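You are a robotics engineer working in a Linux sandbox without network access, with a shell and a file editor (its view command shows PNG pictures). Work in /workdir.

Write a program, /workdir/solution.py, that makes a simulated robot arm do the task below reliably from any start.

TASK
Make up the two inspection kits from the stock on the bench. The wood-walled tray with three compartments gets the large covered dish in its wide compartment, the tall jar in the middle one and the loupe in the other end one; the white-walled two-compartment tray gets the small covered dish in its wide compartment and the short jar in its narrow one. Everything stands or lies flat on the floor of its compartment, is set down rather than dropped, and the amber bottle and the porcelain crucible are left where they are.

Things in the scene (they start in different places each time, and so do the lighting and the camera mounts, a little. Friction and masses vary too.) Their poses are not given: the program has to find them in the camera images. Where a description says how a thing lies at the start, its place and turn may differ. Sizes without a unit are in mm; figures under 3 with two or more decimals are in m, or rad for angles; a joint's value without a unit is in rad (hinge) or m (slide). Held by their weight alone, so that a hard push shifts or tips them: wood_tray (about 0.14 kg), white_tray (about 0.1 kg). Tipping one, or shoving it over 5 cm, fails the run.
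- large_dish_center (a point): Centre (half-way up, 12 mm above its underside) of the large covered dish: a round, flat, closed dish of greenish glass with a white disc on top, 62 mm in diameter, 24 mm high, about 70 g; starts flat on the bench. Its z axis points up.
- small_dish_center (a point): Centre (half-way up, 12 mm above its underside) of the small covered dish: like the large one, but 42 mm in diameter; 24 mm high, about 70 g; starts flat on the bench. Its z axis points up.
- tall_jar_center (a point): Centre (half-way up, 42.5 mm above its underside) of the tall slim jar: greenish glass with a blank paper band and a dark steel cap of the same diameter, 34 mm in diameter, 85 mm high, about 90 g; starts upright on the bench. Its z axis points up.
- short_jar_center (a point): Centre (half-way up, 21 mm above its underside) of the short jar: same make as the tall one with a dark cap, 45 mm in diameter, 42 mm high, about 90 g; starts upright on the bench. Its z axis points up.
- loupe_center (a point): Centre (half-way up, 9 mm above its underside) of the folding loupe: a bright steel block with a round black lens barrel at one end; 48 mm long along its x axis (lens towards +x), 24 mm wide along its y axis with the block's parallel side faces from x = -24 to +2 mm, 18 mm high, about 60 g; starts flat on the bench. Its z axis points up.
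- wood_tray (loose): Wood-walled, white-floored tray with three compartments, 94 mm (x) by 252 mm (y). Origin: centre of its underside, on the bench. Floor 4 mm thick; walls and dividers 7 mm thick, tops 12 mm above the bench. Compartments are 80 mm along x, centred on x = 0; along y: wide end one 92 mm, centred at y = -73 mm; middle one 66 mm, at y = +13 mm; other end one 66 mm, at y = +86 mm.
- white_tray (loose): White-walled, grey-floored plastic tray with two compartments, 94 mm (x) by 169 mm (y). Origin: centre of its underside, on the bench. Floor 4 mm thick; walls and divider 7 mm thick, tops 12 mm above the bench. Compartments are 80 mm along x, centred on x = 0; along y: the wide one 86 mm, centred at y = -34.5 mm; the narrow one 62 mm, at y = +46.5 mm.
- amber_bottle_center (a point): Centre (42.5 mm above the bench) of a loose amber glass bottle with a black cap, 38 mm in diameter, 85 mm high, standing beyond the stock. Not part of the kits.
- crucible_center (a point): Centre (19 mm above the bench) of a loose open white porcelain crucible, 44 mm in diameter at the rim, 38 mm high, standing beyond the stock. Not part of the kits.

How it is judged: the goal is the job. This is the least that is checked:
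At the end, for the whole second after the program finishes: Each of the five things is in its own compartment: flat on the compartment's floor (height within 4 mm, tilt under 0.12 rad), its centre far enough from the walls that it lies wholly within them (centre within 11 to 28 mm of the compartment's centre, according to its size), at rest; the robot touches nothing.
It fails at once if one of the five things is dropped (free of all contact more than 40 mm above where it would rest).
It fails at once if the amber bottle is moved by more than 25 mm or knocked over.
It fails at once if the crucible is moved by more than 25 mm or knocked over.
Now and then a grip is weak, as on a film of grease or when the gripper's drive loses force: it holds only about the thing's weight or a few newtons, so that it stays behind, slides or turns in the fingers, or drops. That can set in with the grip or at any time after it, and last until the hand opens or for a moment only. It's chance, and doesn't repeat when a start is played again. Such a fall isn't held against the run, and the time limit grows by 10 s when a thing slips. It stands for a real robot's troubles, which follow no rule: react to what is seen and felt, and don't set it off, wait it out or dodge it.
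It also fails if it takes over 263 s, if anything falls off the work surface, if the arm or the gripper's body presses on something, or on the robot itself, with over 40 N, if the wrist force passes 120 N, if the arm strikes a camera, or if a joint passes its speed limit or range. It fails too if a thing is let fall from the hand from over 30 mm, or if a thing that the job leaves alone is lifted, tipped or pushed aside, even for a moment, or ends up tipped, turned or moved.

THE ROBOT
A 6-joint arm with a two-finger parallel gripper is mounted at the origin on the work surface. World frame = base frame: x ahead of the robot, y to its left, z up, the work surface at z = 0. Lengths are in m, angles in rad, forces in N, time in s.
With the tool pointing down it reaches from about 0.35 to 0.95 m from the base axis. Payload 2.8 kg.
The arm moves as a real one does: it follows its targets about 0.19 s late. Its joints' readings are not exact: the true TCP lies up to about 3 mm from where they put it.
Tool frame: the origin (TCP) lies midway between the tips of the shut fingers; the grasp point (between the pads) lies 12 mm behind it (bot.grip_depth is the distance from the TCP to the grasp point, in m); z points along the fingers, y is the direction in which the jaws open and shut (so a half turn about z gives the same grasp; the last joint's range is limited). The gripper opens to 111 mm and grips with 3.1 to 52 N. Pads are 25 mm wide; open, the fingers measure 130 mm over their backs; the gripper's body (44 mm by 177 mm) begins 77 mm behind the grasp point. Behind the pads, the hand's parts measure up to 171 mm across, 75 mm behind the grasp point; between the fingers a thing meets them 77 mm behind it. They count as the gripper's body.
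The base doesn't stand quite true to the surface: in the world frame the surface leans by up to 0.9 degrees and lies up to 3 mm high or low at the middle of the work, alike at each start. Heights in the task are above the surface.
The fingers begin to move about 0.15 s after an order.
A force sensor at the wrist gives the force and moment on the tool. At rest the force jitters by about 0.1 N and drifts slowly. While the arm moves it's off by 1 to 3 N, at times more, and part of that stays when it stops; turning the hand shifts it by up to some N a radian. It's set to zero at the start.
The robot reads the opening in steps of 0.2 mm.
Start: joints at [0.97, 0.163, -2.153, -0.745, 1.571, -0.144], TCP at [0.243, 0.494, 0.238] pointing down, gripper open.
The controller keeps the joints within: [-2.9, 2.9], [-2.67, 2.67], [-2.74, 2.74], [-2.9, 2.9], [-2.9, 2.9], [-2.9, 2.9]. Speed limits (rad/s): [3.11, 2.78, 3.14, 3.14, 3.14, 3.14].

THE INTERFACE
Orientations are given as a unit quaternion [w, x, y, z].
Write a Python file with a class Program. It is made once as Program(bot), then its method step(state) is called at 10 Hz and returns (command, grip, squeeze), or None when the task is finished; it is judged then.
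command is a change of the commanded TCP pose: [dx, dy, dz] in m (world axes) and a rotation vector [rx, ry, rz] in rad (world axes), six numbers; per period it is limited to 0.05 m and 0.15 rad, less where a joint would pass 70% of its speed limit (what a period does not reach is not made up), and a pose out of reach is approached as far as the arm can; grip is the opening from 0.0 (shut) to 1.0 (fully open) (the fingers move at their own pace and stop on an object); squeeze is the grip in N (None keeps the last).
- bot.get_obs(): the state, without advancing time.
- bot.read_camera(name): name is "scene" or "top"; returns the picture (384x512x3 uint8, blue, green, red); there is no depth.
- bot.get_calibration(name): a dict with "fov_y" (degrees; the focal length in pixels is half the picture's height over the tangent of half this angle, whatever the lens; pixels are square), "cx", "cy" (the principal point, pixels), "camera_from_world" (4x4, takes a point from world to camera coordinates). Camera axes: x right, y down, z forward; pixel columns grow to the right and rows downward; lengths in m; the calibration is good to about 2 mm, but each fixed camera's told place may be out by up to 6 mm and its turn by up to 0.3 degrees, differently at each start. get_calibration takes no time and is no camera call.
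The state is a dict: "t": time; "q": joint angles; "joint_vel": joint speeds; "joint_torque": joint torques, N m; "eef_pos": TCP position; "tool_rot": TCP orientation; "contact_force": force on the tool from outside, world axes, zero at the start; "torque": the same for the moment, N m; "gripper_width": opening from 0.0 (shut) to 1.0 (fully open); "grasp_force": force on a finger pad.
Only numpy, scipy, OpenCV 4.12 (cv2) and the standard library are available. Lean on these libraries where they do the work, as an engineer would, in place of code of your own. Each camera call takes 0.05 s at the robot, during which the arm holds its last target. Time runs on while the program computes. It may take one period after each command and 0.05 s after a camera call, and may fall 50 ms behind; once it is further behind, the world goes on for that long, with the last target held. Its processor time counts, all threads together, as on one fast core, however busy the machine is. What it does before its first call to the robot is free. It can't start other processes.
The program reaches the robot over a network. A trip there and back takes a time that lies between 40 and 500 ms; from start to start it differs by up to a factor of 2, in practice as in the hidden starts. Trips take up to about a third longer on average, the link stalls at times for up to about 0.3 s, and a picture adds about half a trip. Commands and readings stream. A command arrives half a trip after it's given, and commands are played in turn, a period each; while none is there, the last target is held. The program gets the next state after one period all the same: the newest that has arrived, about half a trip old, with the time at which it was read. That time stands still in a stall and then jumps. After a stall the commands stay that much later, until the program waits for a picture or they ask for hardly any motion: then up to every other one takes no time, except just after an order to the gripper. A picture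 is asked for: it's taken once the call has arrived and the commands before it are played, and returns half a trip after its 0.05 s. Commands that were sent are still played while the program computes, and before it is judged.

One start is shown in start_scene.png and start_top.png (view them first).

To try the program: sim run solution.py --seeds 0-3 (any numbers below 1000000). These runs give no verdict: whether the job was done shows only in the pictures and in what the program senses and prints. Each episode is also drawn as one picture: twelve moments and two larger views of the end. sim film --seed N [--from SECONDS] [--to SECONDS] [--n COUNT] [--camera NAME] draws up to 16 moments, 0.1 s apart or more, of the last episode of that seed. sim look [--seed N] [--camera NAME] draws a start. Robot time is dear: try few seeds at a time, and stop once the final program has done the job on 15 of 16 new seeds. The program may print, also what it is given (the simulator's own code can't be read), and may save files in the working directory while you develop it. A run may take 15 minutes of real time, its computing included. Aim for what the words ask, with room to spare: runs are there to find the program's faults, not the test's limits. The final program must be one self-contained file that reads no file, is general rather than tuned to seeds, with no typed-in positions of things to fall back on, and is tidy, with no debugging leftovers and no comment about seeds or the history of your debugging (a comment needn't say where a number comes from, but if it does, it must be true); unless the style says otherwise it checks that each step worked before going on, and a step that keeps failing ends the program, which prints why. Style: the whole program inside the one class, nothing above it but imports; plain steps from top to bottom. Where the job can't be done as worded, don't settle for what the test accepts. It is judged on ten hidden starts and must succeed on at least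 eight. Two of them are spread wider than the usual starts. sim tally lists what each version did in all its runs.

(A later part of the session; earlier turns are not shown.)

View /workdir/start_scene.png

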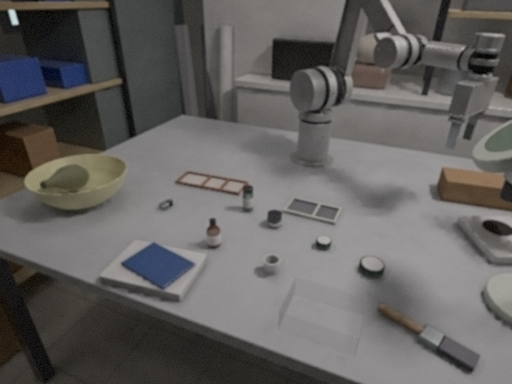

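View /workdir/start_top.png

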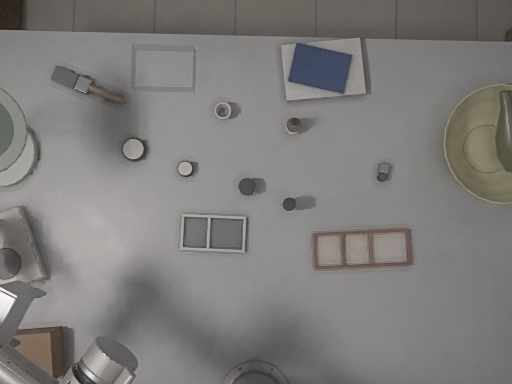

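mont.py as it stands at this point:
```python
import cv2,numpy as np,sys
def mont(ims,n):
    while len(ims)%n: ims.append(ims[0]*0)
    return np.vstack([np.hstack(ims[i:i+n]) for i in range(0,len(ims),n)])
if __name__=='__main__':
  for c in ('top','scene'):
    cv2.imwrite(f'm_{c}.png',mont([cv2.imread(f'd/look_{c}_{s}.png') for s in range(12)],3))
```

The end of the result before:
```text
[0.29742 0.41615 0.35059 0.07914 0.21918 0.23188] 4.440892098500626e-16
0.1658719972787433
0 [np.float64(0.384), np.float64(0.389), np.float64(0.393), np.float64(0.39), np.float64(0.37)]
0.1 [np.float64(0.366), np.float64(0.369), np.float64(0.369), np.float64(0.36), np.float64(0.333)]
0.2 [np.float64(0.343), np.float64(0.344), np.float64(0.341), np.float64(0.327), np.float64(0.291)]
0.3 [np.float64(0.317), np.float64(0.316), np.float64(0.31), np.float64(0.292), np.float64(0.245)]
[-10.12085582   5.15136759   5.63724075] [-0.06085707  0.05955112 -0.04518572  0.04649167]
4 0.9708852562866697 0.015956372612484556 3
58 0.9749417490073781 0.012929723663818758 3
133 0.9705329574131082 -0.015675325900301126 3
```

```bash
cd /workdir; cat > t4.py <<E
import pickle,cv2,numpy as np
from mont import mont
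cals=pickle.load(open('d/cals.pkl','rb'))
px=.002
def rect(im,c):
    f=192/np.tan(np.radians(c['fov_y']/2));T=c['camera_from_world']
    X,Y=np.meshgrid(np.arange(.25,.85,px),np.arange(-.45,.45,px),indexing='ij')
    P=np.stack([X,Y,0*X,1+0*X],-1)@T.T
    return cv2.remap(im,(f*P[...,0]/P[...,2]+c['cx']).astype('f4'),(f*P[...,1]/P[...,2]+c['cy']).astype('f4'),cv2.INTER_CUBIC)
def sh(L,d): return cv2.warpAffine(L,np.array([[1,0,-d[1]],[0,1,-d[0]]]),L.shape[::-1],borderMode=cv2.BORDER_REPLICATE)
K={'L':[(25,30),(36,30)],'S':[(15,20),(26,20)],'T':[(21,16)],'J':[(26,21)],'C':[(21,16),(21,26)],'l':[(14,10),(5,10)]}
rows={k:[] for k in K}
for s in [0,3,13,15,18,19,21,24,29,32,35,38]:
    im=rect(cv2.imread(f'd/look_top_{s}.png'),cals[s]);L=np.log(im.mean(2).astype('f4')+5);free=np.ones(L.shape,'u1')
    for k,prs in K.items():
        S=0
        for a,b in prs:
            for t in np.arange(20)*np.pi/10:
                u=np.array([np.cos(t),np.sin(t)])/2;S=S+np.tanh((sh(L,a*u)-sh(L,b*u))/.15)
        x,y=cv2.minMaxLoc(S*free)[3];cv2.circle(free,(x,y),20,0,-1)
        rows[k].append(cv2.resize(cv2.getRectSubPix(im,(50,50),(x,y)),None,fx=3.2,fy=3.2,interpolation=2))
cv2.imwrite('z.png',mont(sum(rows.values(),[]),12))
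im=cv2.imread('d/look_top_0.png');px=.00025;r=rect(im,cals[0])
cv2.imwrite('z2.png',mont([cv2.getRectSubPix(r,(400,400),((y+.45)/px,(x-.25)/px)) for x,y in[(.484,-.173),(.616,.067),(.667,.155),(.655,-.2),(.716,.066),(.748,-.025),(.624,.28),(.37,-.22)]],4))
E
python3 t4.py
```

View /workdir/z.png

View /workdir/z2.png

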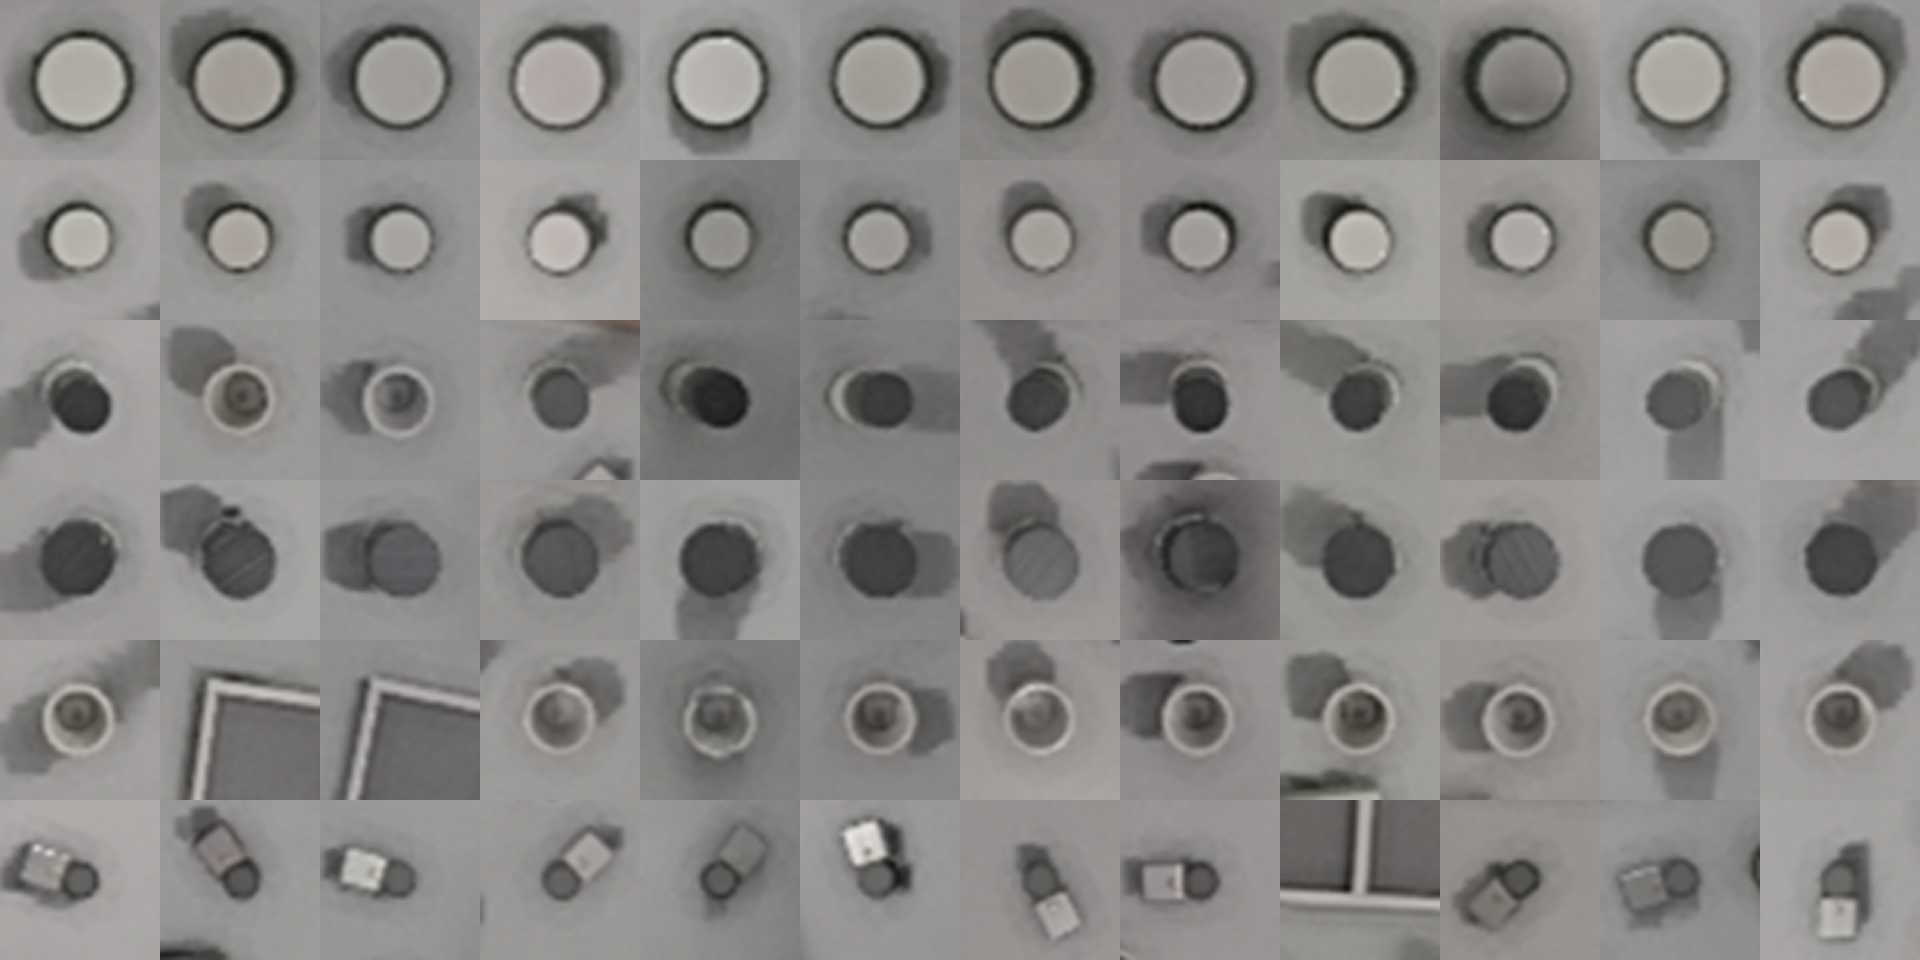

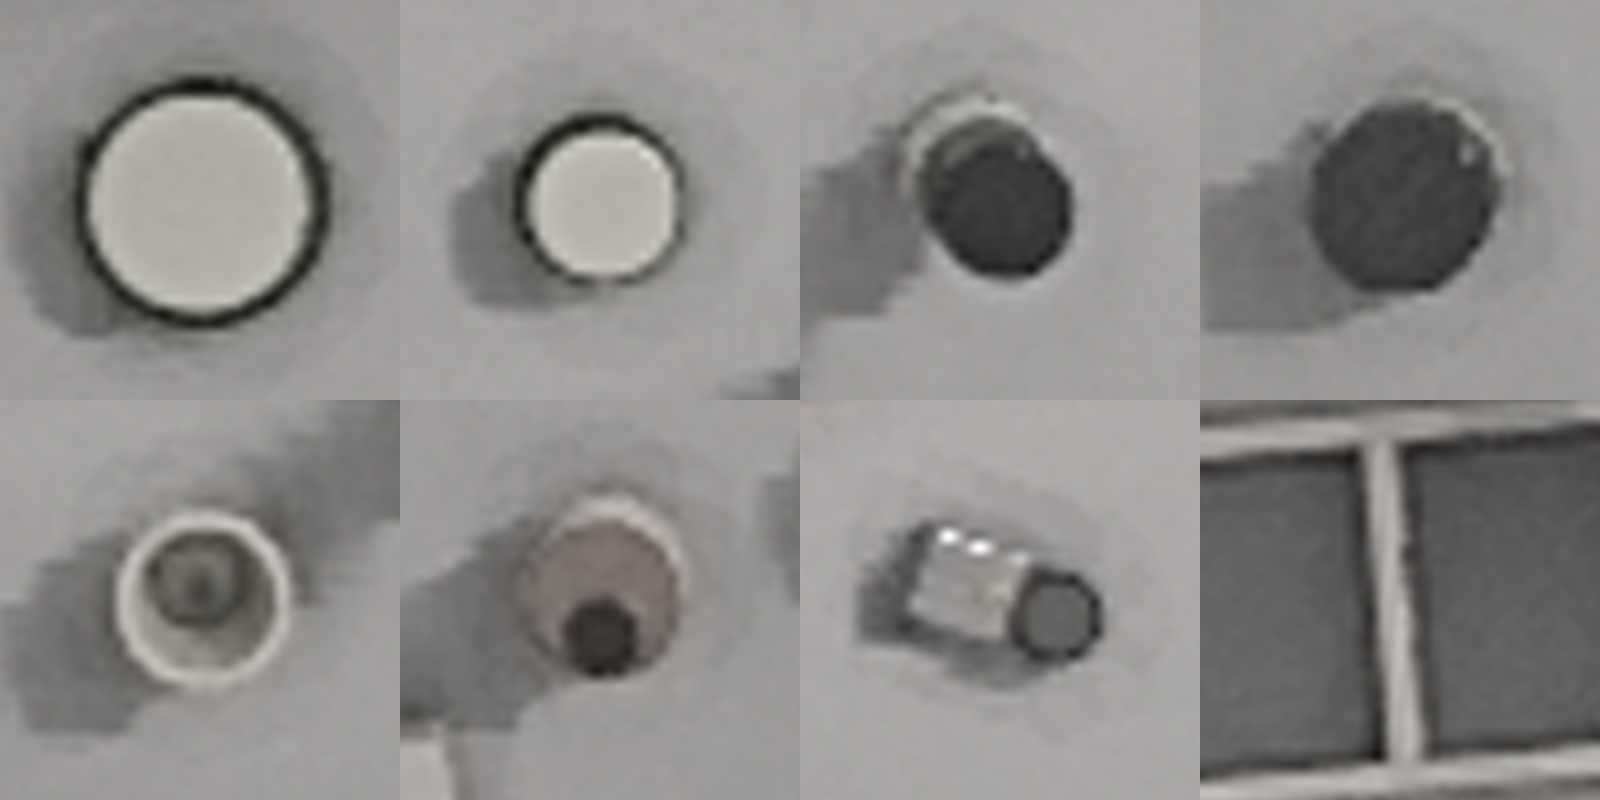

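```bash
cd /workdir; cat > vis.py <<'E'
import cv2
import numpy as np
from scipy import ndimage


class Program:
    BENCH = np.array([-0.0101, 0.0052, 0.0056])
    MAP_ORIGIN, MAP_SHAPE, CELL = np.array([0.15, -0.60]), (320, 480), 0.0025
    TRAYS = {"wood tray": (-0.1225, -0.0235, 0.0495, 0.1225), "white tray": (-0.081, 0.012, 0.081)}
    SIZES = {"large dish": (0.062, 0.024), "small dish": (0.042, 0.024), "crucible": (0.044, 0.038),
             "bottle": (0.038, 0.085), "short jar": (0.045, 0.042), "tall jar": (0.034, 0.085),
             "loupe": (0.024, 0.018)}
    LENS_X = 0.012

    # ------------------------------------------------------------------ seeing

    def make_models(self):
        """Describe each thing by pairs of points (a, b) whose shades are compared in the picture.

        A group is (test, weight, a, b). The first group also serves for the coarse search."""
        def ring(radius, z, x=0.0):
            turn = np.linspace(0, 2 * np.pi, 24, endpoint=False)
            return np.c_[x + radius * np.cos(turn), radius * np.sin(turn), np.full(24, z)] / 1000

        def block(grow):
            sides = [(x, side * (12 + grow), 17) for x in np.linspace(-21, -1, 7) for side in (-1, 1)]
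            end = [(-24 - grow, y, 17) for y in np.linspace(-9, 9, 6)]
            return np.array(sides + end) / 1000

        def walls(ends, inset):
            points = []
            for low, high in zip(ends, ends[1:]):
                along = np.linspace(low + 0.012, high - 0.012, 6)
                points += [(side * (0.0435 - inset), y, 0.012) for y in along for side in (-1, 1)]
                points += [(x, y, 0.012) for x in np.linspace(-0.032, 0.032, 7) for y in (low + inset, high - inset)]
            return np.array(points)

        def dish(disc):
            return [("brighter", 2, ring(disc - 2, 24), ring(disc + 1.3, 24)),
                    ("brighter", 1, ring(disc + 9, 24), ring(disc + 1.3, 24)),
                    ("alike", 1, ring(disc - 4, 24), ring(4, 24))]

        def jar(radius, top):
            return [("brighter", 2, ring(radius + 2, top), ring(radius - 1.5, top)),
                    ("brighter", 1, ring(radius + 12, top), ring(radius / 2, top)),
                    ("alike", 2, ring(radius - 2.5, top), ring(3, top))]

        wood, white = self.TRAYS["wood tray"], self.TRAYS["white tray"]
        lens = 1000 * self.LENS_X
        return {
            "wood tray": [("redder", 1, walls(wood, 0), walls(wood, 0.008)),
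                          ("redder", 1, walls(wood, 0), walls(wood, -0.008))],
            "white tray": [("brighter", 1, walls(white, 0), walls(white, 0.006)),
                           ("brighter", 1, walls(white, 0), walls(white, -0.006))],
            "large dish": dish(27.5),
            "small dish": dish(18.5),
            "tall jar": jar(17, 85),
            "short jar": jar(22.5, 42),
            "crucible": [("brighter", 1, ring(20, 38), ring(14, 38)),
                         ("brighter", 2, ring(20, 38), ring(24.5, 38)),
                         ("brighter", 1, ring(20, 38), ring(6, 5))],
            "bottle": [("redder", 2, ring(14, 58), ring(26, 58)),
                       ("brighter", 1, ring(11, 85), ring(6, 85)),
                       ("brighter", 1, ring(23, 55), ring(16, 55))],
            "loupe": [("brighter", 3, ring(14.5, 18, lens), ring(10.5, 18, lens)),
                      ("brighter", 1, ring(6, 18, lens), ring(10.5, 18, lens)),
                      ("alike", 1, ring(6, 18, lens), ring(-3, 18, lens)),
                      ("unlike", 2, block(-2), block(1.5)),
                      ("brighter", 1, ring(8, 17, -11), ring(9, 18, lens))],
        }

    def take_picture(self):
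        """Keep the top view as log brightness and redness, which the lighting only shifts."""
        picture = cv2.resize(self.bot.read_camera("top"), None, fx=2, fy=2, interpolation=cv2.INTER_CUBIC)
        blue, green, red = cv2.split(np.log(picture.astype(np.float32) + 8))
        self.bright = (blue + green + red) / 3
        self.red = 3 * cv2.GaussianBlur(red - green, (0, 0), 1.2)

    def sample(self, image, x, y, height):
        """Values of a twice enlarged top view at points that lie a height above the bench."""
        x, y = x - self.camera_shift[0], y - self.camera_shift[1]
        z = self.bench(x, y) + height
        u, v, depth = (row[0] * x + row[1] * y + row[2] * z + row[3] for row in self.camera["camera_from_world"][:3])
        focal = 192 / np.tan(np.radians(self.camera["fov_y"]) / 2)
        u = 2 * (focal * u / depth + self.camera["cx"]) + 0.5
        v = 2 * (focal * v / depth + self.camera["cy"]) + 0.5
        return cv2.remap(image, u.astype(np.float32), v.astype(np.float32), cv2.INTER_LINEAR,
                         borderMode=cv2.BORDER_REPLICATE)

    def match(self, name, poses):
        """How well the picture shows the thing at each pose (x, y, yaw); 1 at best."""
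        total = 0.0
        for test, weight, *pair in self.models[name]:
            image = self.red if test == "redder" else self.bright
            a, b = (self.sample(image, *np.moveaxis(self.to_world(poses[:, None], p), -1, 0), p[:, 2]) for p in pair)
            if test == "alike":
                votes = 1 - 2 * np.tanh(abs(a - b) / 0.2)
            elif test == "unlike":
                votes = np.tanh(abs(a - b) / 0.2)
            else:
                votes = np.tanh((a - b) / 0.25)
            total += weight * votes.mean(axis=1)
        return total / sum(group[1] for group in self.models[name])

    def refine(self, name, poses):
        """Climb from each pose to its best match; return the best pose of all and its match."""
        lever = 0.1 if name in self.TRAYS else 0.02 if name == "loupe" else np.inf
        moves = np.unique((np.indices((3, 3, 3)).reshape(3, -1).T - 1) / [1, 1, lever], axis=0)
        poses = np.array(poses)
        for stride in (0.002, 0.002, 0.002, 0.001, 0.001, 0.0005, 0.00025):
            trials = poses[:, None] + stride * moves
            scores = self.match(name, trials.reshape(-1, 3)).reshape(len(poses), -1)
            poses = trials[np.arange(len(poses)), scores.argmax(axis=1)]
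        self.dbg = poses, scores.max(axis=1)
        return poses[scores.max(axis=1).argmax()], scores.max()

    def search(self, name, allowed):
        """Find the thing among the allowed cells of the bench map; return its pose and match."""
        test, _, a, b = self.models[name][0]
        view = self.sample(self.red if test == "redder" else self.bright, *self.cells.transpose(2, 0, 1), a[0, 2])
        view = np.tanh((view - cv2.GaussianBlur(view, (0, 0), 3)) / 0.15)
        pivot = np.array([self.LENS_X if name == "loupe" else 0.0, 0.0])
        half = int(np.linalg.norm(np.r_[a, b][:, :2] - pivot, axis=1).max() / self.CELL) + 1
        best, best_yaw = np.full(self.MAP_SHAPE, -np.inf), np.zeros(self.MAP_SHAPE)
        for yaw in np.radians(np.arange(0, 180, 2.5)) if name in self.TRAYS else [0.0]:
            kernel = np.zeros((2 * half + 1, 2 * half + 1), np.float32)
            for points, sign in ((a, 1), (b, -1)):
                spots = self.to_world(np.array([0, 0, yaw]), points[:, :2] - pivot) / self.CELL
                np.add.at(kernel, tuple(np.rint(spots).astype(int).T + half), sign)
            response = np.where(allowed, cv2.filter2D(view, -1, kernel), -np.inf)
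            best_yaw[response > best] = yaw
            best = np.maximum(best, response)
        peaks = np.where(best == ndimage.maximum_filter(best, 5), best, -np.inf)
        peaks = np.unravel_index(np.argsort(-peaks, axis=None)[:30], self.MAP_SHAPE)
        turns = 2 if name in self.TRAYS else 36 if name == "loupe" else 1
        poses = np.vstack([np.c_[self.cells[peaks], best_yaw[peaks] + 2 * np.pi * k / turns] for k in range(turns)])
        poses[:, :2] = self.to_world(poses, -pivot)
        return self.refine(name, poses[np.argsort(-self.match(name, poses))[:12]])

    def survey(self):
        """Find both trays and all seven loose things, each in the room that the others leave."""
        self.take_picture()
        radius = np.linalg.norm(self.cells, axis=2)
        allowed = (radius > 0.28) & (radius < 0.92) & (abs(self.cells[..., 1]) < 0.52)
        for name in [*self.TRAYS, *self.SIZES]:
            self.poses[name], score = self.search(name, allowed)
            self.info[name] = score, max([s for p, s in zip(*self.dbg) if np.linalg.norm(p[:2] - self.poses[name][:2]) > .012 or np.cos(p[2]-self.poses[name][2])<.85] + [0])
            allowed &= self.gap(name, self.cells) > 0.012

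    # ---------------------------------------------------------------- geometry

    def bench(self, x, y):
        return self.BENCH[0] * x + self.BENCH[1] * y + self.BENCH[2]

    @staticmethod
    def to_world(pose, points):
        """Take points from the frame of a pose (x, y, yaw) to the world's x and y."""
        cos, sin = np.cos(pose[..., 2]), np.sin(pose[..., 2])
        x, y = np.asarray(points)[..., 0], np.asarray(points)[..., 1]
        return np.stack([pose[..., 0] + cos * x - sin * y, pose[..., 1] + sin * x + cos * y], axis=-1)

    def to_local(self, pose, points):
        return self.to_world(pose * [0, 0, -1], points - pose[..., :2])

    def gap(self, name, points):
        """Distance from points to the outline of a thing or tray, seen from above; negative inside."""
        local = self.to_local(self.poses[name], points)
        if name in self.TRAYS:
            beyond = abs(local) - [0.047, self.TRAYS[name][-1] + 0.0035]
        elif name == "loupe":
            beyond = abs(local) - [0.024, 0.012]
        else:
            return np.linalg.norm(local, axis=-1) - self.SIZES[name][0] / 2
        return np.linalg.norm(np.maximum(beyond, 0), axis=-1) + np.minimum(beyond.max(axis=-1), 0)
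E
cat > tv.py <<'E'
import pickle,cv2,numpy as np,time,sys
from vis import Program
from mont import mont
from multiprocessing import Pool
cv2.setNumThreads(1)
cals=pickle.load(open('d/cals.pkl','rb'))
class B:
    def read_camera(s,n): return s.im
def one(s):
    p=Program();p.bot=B();p.bot.im=im=cv2.imread(f'd/look_top_{s}.png');p.camera=cals[s];p.camera_shift=np.zeros(2);p.poses={};p.info={}
    p.cells=p.MAP_ORIGIN+p.CELL*np.indices(p.MAP_SHAPE).transpose(1,2,0);p.models=p.make_models()
    t=time.time();p.survey();t=time.time()-t
    big=cv2.resize(im,None,fx=2,fy=2,interpolation=2);cr={}
    for n,q in p.poses.items():
        h=.14 if n in p.TRAYS else .04
        g=p.to_world(q,np.stack(np.meshgrid(*[np.linspace(-h,h,96)]*2,indexing='ij'),-1))
        c=p.sample(big,g[...,0],g[...,1],p.SIZES.get(n,(0,.012))[1]);c[47:49,47:49]=(0,0,255);cv2.putText(c,str(s),(0,9),0,.35,(255,0,0));cr[n]=c
    return p.poses,p.info,cr,t
if __name__=='__main__':
    r=Pool(4).map(one,list(cals));print('time',np.mean([x[3] for x in r]))
    pickle.dump([x[0] for x in r],open('d/poses.pkl','wb'))
    for n in r[0][0]:
        a=np.array([x[1][n] for x in r]);m=a[:,0]-a[:,1];P=np.array([x[0][n] for x in r]);R=np.hypot(P[:,0],P[:,1])
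        print(n,'min %.2f med %.2f rival max %.2f'%(a[:,0].min(),np.median(a[:,0]),a[:,1].max()),[(int(i),round(float(m[i]),2)) for i in np.argsort(m)[:5]],P.min(0).round(2),P.max(0).round(2),R.min().round(2),R.max().round(2))
        cv2.imwrite('v_'+n.replace(' ','_')+'.png',mont([x[2][n] for x in r],16))
E
python3 tv.py
```

View /workdir/v_loupe.png

View /workdir/v_tall_jar.png

```text
time 1.3471353024244308
wood tray min 0.58 med 0.75 rival max 0.67 [(71, 0.12), (58, 0.12), (20, 0.12), (91, 0.12), (25, 0.13)] [ 0.32 -0.31 -0.09] [0.58 0.34 6.2 ] 0.42 0.63
white tray min 0.94 med 0.97 rival max 0.74 [(118, 0.24), (81, 0.24), (55, 0.25), (54, 0.25), (32, 0.25)] [ 0.32 -0.33 -0.06] [0.59 0.32 6.22] 0.42 0.63
large dish min 0.82 med 0.89 rival max 0.39 [(32, 0.48), (152, 0.49), (55, 0.5), (57, 0.5), (65, 0.51)] [ 0.48 -0.4   0.  ] [0.72 0.39 0.  ] 0.51 0.72
small dish min 0.80 med 0.85 rival max 0.71 [(50, 0.13), (115, 0.14), (117, 0.15), (105, 0.16), (118, 0.17)] [ 0.48 -0.4   0.  ] [0.72 0.4  0.  ] 0.48 0.72
crucible min 0.73 med 0.86 rival max 0.59 [(54, 0.23), (14, 0.26), (103, 0.27), (58, 0.27), (102, 0.28)] [ 0.6  -0.17  0.  ] [0.86 0.13 0.  ] 0.63 0.86
bottle min 0.51 med 0.73 rival max 0.57 [(72, 0.09), (137, 0.09), (41, 0.1), (133, 0.11), (13, 0.12)] [ 0.59 -0.21  0.  ] [0.87 0.12 0.  ] 0.6 0.88
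short jar min 0.48 med 0.65 rival max 0.56 [(13, 0.0), (143, 0.0), (84, 0.0), (21, 0.01), (66, 0.01)] [ 0.48 -0.39  0.  ] [0.9  0.41 0.  ] 0.49 0.91
tall jar min 0.49 med 0.63 rival max 0.60 [(12, 0.0), (109, 0.0), (24, 0.0), (61, 0.0), (42, 0.0)] [ 0.16 -0.38  0.  ] [0.89 0.49 0.  ] 0.4 0.9
loupe min 0.68 med 0.84 rival max 0.79 [(133, 0.02), (59, 0.03), (80, 0.04), (112, 0.04), (89, 0.05)] [ 0.5  -0.4  -0.13] [0.72 0.39 6.32] 0.51 0.72
```

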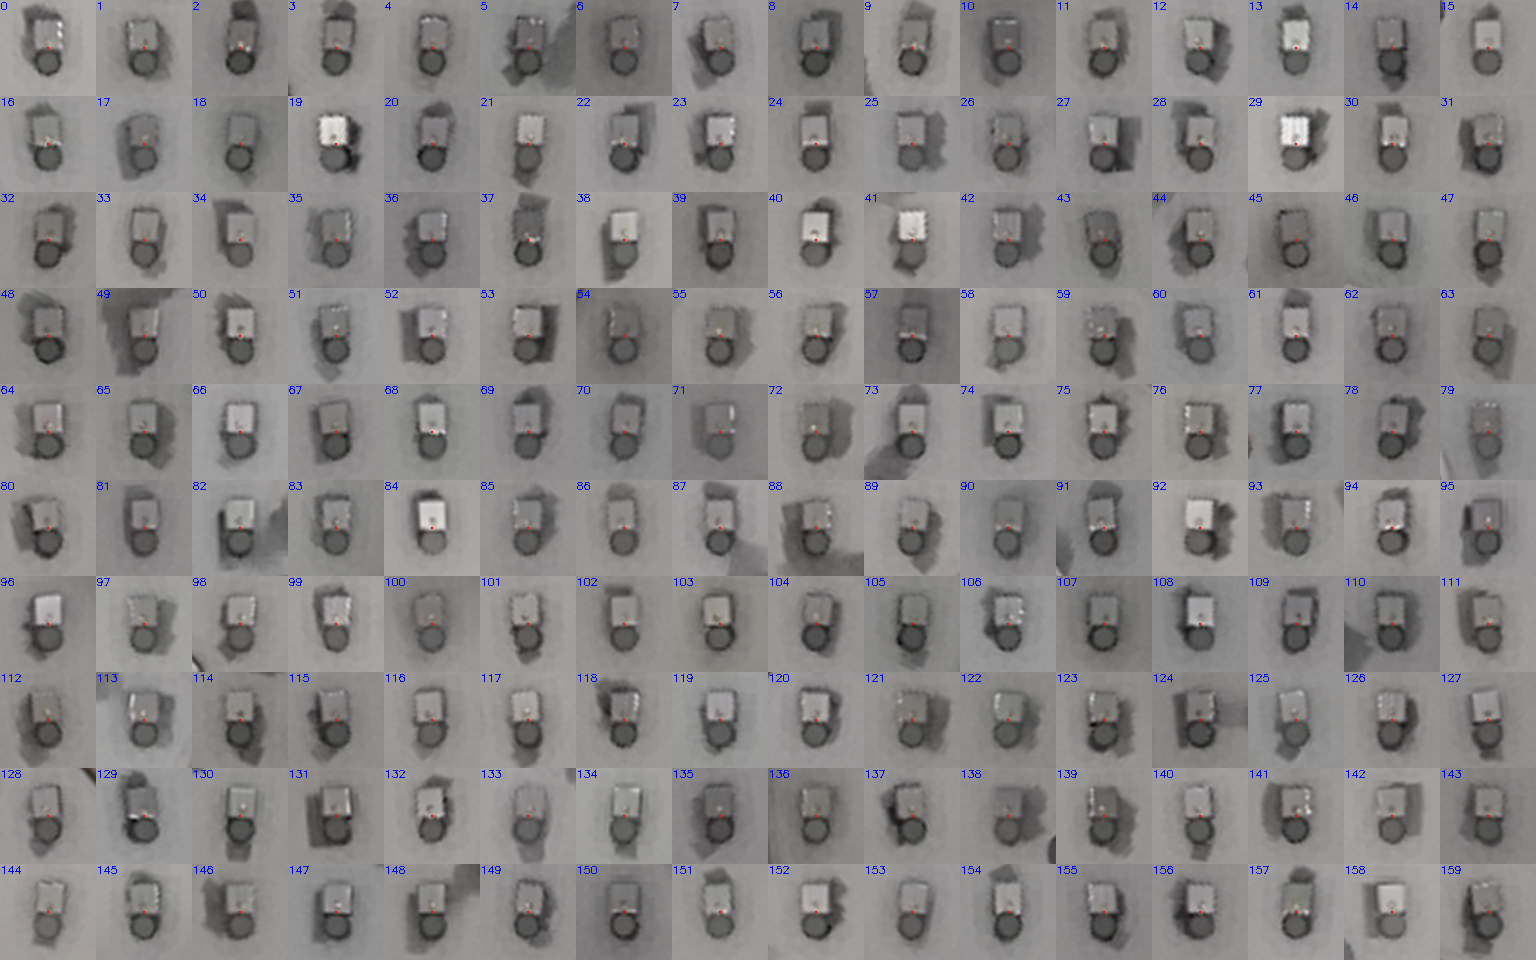

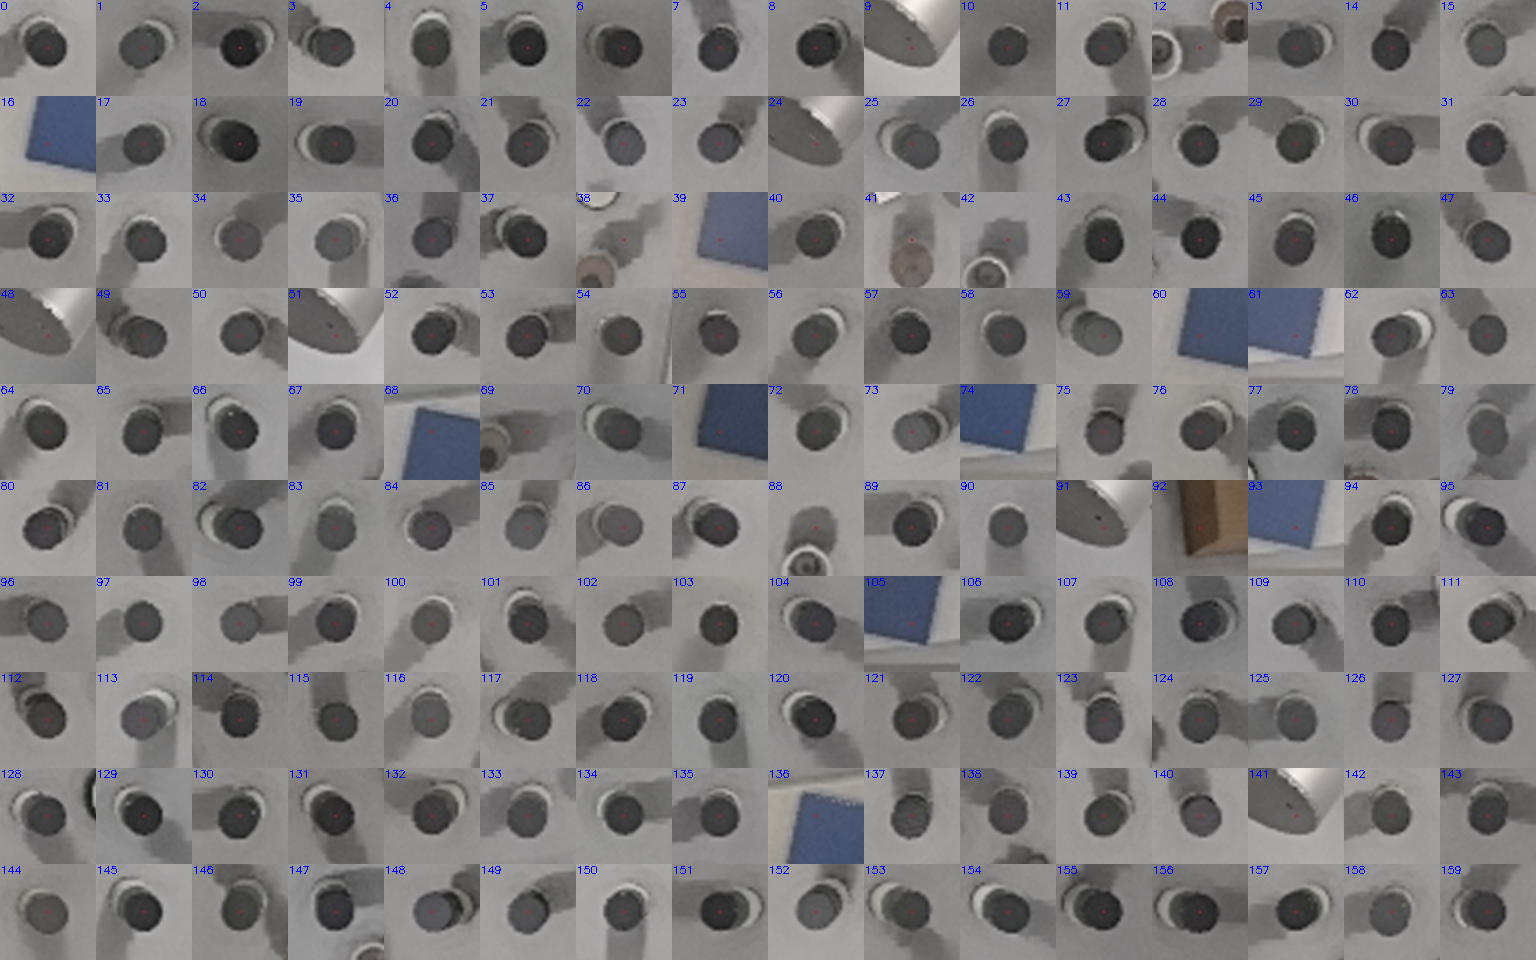

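```bash
cd /workdir; python3 - <<'E'
s=open('vis.py').read()
a=s.index('            return [("brighter", 2, ring(radius + 2');b=s.index('        wood, white')
s=s[:a]+'''            return [("brighter", 2, ring(radius + 2, top), ring(radius - 1.5, top)),
                    ("edge", 3, ring(radius + 1.5, top), ring(radius - 1, top)),
                    ("brighter", 1, ring(radius + 12, top), ring(radius / 2, top)),
                    ("alike", 1, ring(radius - 5, top), ring(3, top))]

'''+s[b:]
s=s.replace('''            else:
                votes = np.tanh((a - b) / 0.25)''','''            elif test == "edge":
                middle, across = (pair[0] + pair[1]) / 2, np.cross(pair[0] - pair[1], [0, 0, 0.5])
                along = self.shades(image, poses, middle + across) - self.shades(image, poses, middle - across)
                votes = ((a - b) * abs(a - b) - along ** 2) / ((a - b) ** 2 + along ** 2 + 0.06 ** 2)
            else:
                votes = np.tanh((a - b) / 0.25)''')
s=s.replace('''(self.sample(image, *np.moveaxis(self.to_world(poses[:, None], p), -1, 0), p[:, 2]) for p in pair)''','(self.shades(image, poses, points) for points in pair)')
s=s.replace('''    def match(''','''    def shades(self, image, poses, points):
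        spots = self.to_world(poses[:, None], points)
        return self.sample(image, spots[..., 0], spots[..., 1], points[:, 2])

    def match(''')
s=s.replace('''("brighter", 1, ring(23, 55), ring(16, 55))]''','''("edge", 1, ring(9.5, 85), ring(7, 85)),
                       ("brighter", 1, ring(23, 55), ring(16, 55))]''')
open('vis.py','w').write(s)
E
python3 tv.py; python3 -c "
import cv2,numpy as np
cv2.imwrite('z.png',np.vstack([cv2.imread(f'v_{n}.png') for n in ('tall_jar','short_jar')]))
cv2.imwrite('z2.png',cv2.resize(np.vstack([cv2.imread(f'v_{n}.png') for n in ('bottle','wood_tray')]),None,fx=.7,fy=.7,interpolation=3))"
```

View /workdir/z.png

View /workdir/z2.png

```text
time 1.3473874747753143
wood tray min 0.58 med 0.75 rival max 0.67 [(71, 0.12), (58, 0.12), (20, 0.12), (91, 0.12), (25, 0.13)] [ 0.32 -0.31 -0.09] [0.58 0.34 6.2 ] 0.42 0.63
white tray min 0.94 med 0.97 rival max 0.74 [(118, 0.24), (81, 0.24), (55, 0.25), (54, 0.25), (32, 0.25)] [ 0.32 -0.33 -0.06] [0.59 0.32 6.22] 0.42 0.63
large dish min 0.82 med 0.89 rival max 0.39 [(32, 0.48), (152, 0.49), (55, 0.5), (57, 0.5), (65, 0.51)] [ 0.48 -0.4   0.  ] [0.72 0.39 0.  ] 0.51 0.72
small dish min 0.80 med 0.85 rival max 0.71 [(50, 0.13), (115, 0.14), (117, 0.15), (105, 0.16), (118, 0.17)] [ 0.48 -0.4   0.  ] [0.72 0.4  0.  ] 0.48 0.72
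crucible min 0.73 med 0.86 rival max 0.59 [(54, 0.23), (14, 0.26), (103, 0.27), (58, 0.27), (102, 0.28)] [ 0.6  -0.17  0.  ] [0.86 0.13 0.  ] 0.63 0.86
bottle min 0.39 med 0.70 rival max 0.48 [(41, 0.04), (137, 0.12), (60, 0.14), (127, 0.15), (123, 0.16)] [ 0.59 -0.21  0.  ] [0.87 0.12 0.  ] 0.6 0.88
short jar min 0.44 med 0.82 rival max 0.50 [(78, 0.05), (143, 0.07), (84, 0.1), (67, 0.11), (41, 0.17)] [ 0.48 -0.39  0.  ] [0.72 0.41 0.  ] 0.49 0.72
tall jar min 0.46 med 0.78 rival max 0.56 [(105, 0.01), (39, 0.03), (74, 0.03), (42, 0.12), (92, 0.13)] [ 0.49 -0.38  0.  ] [0.72 0.39 0.  ] 0.5 0.72
loupe min 0.68 med 0.84 rival max 0.79 [(133, 0.02), (59, 0.03), (80, 0.04), (112, 0.04), (89, 0.05)] [ 0.5  -0.4  -0.13] [0.72 0.39 6.32] 0.51 0.72
```

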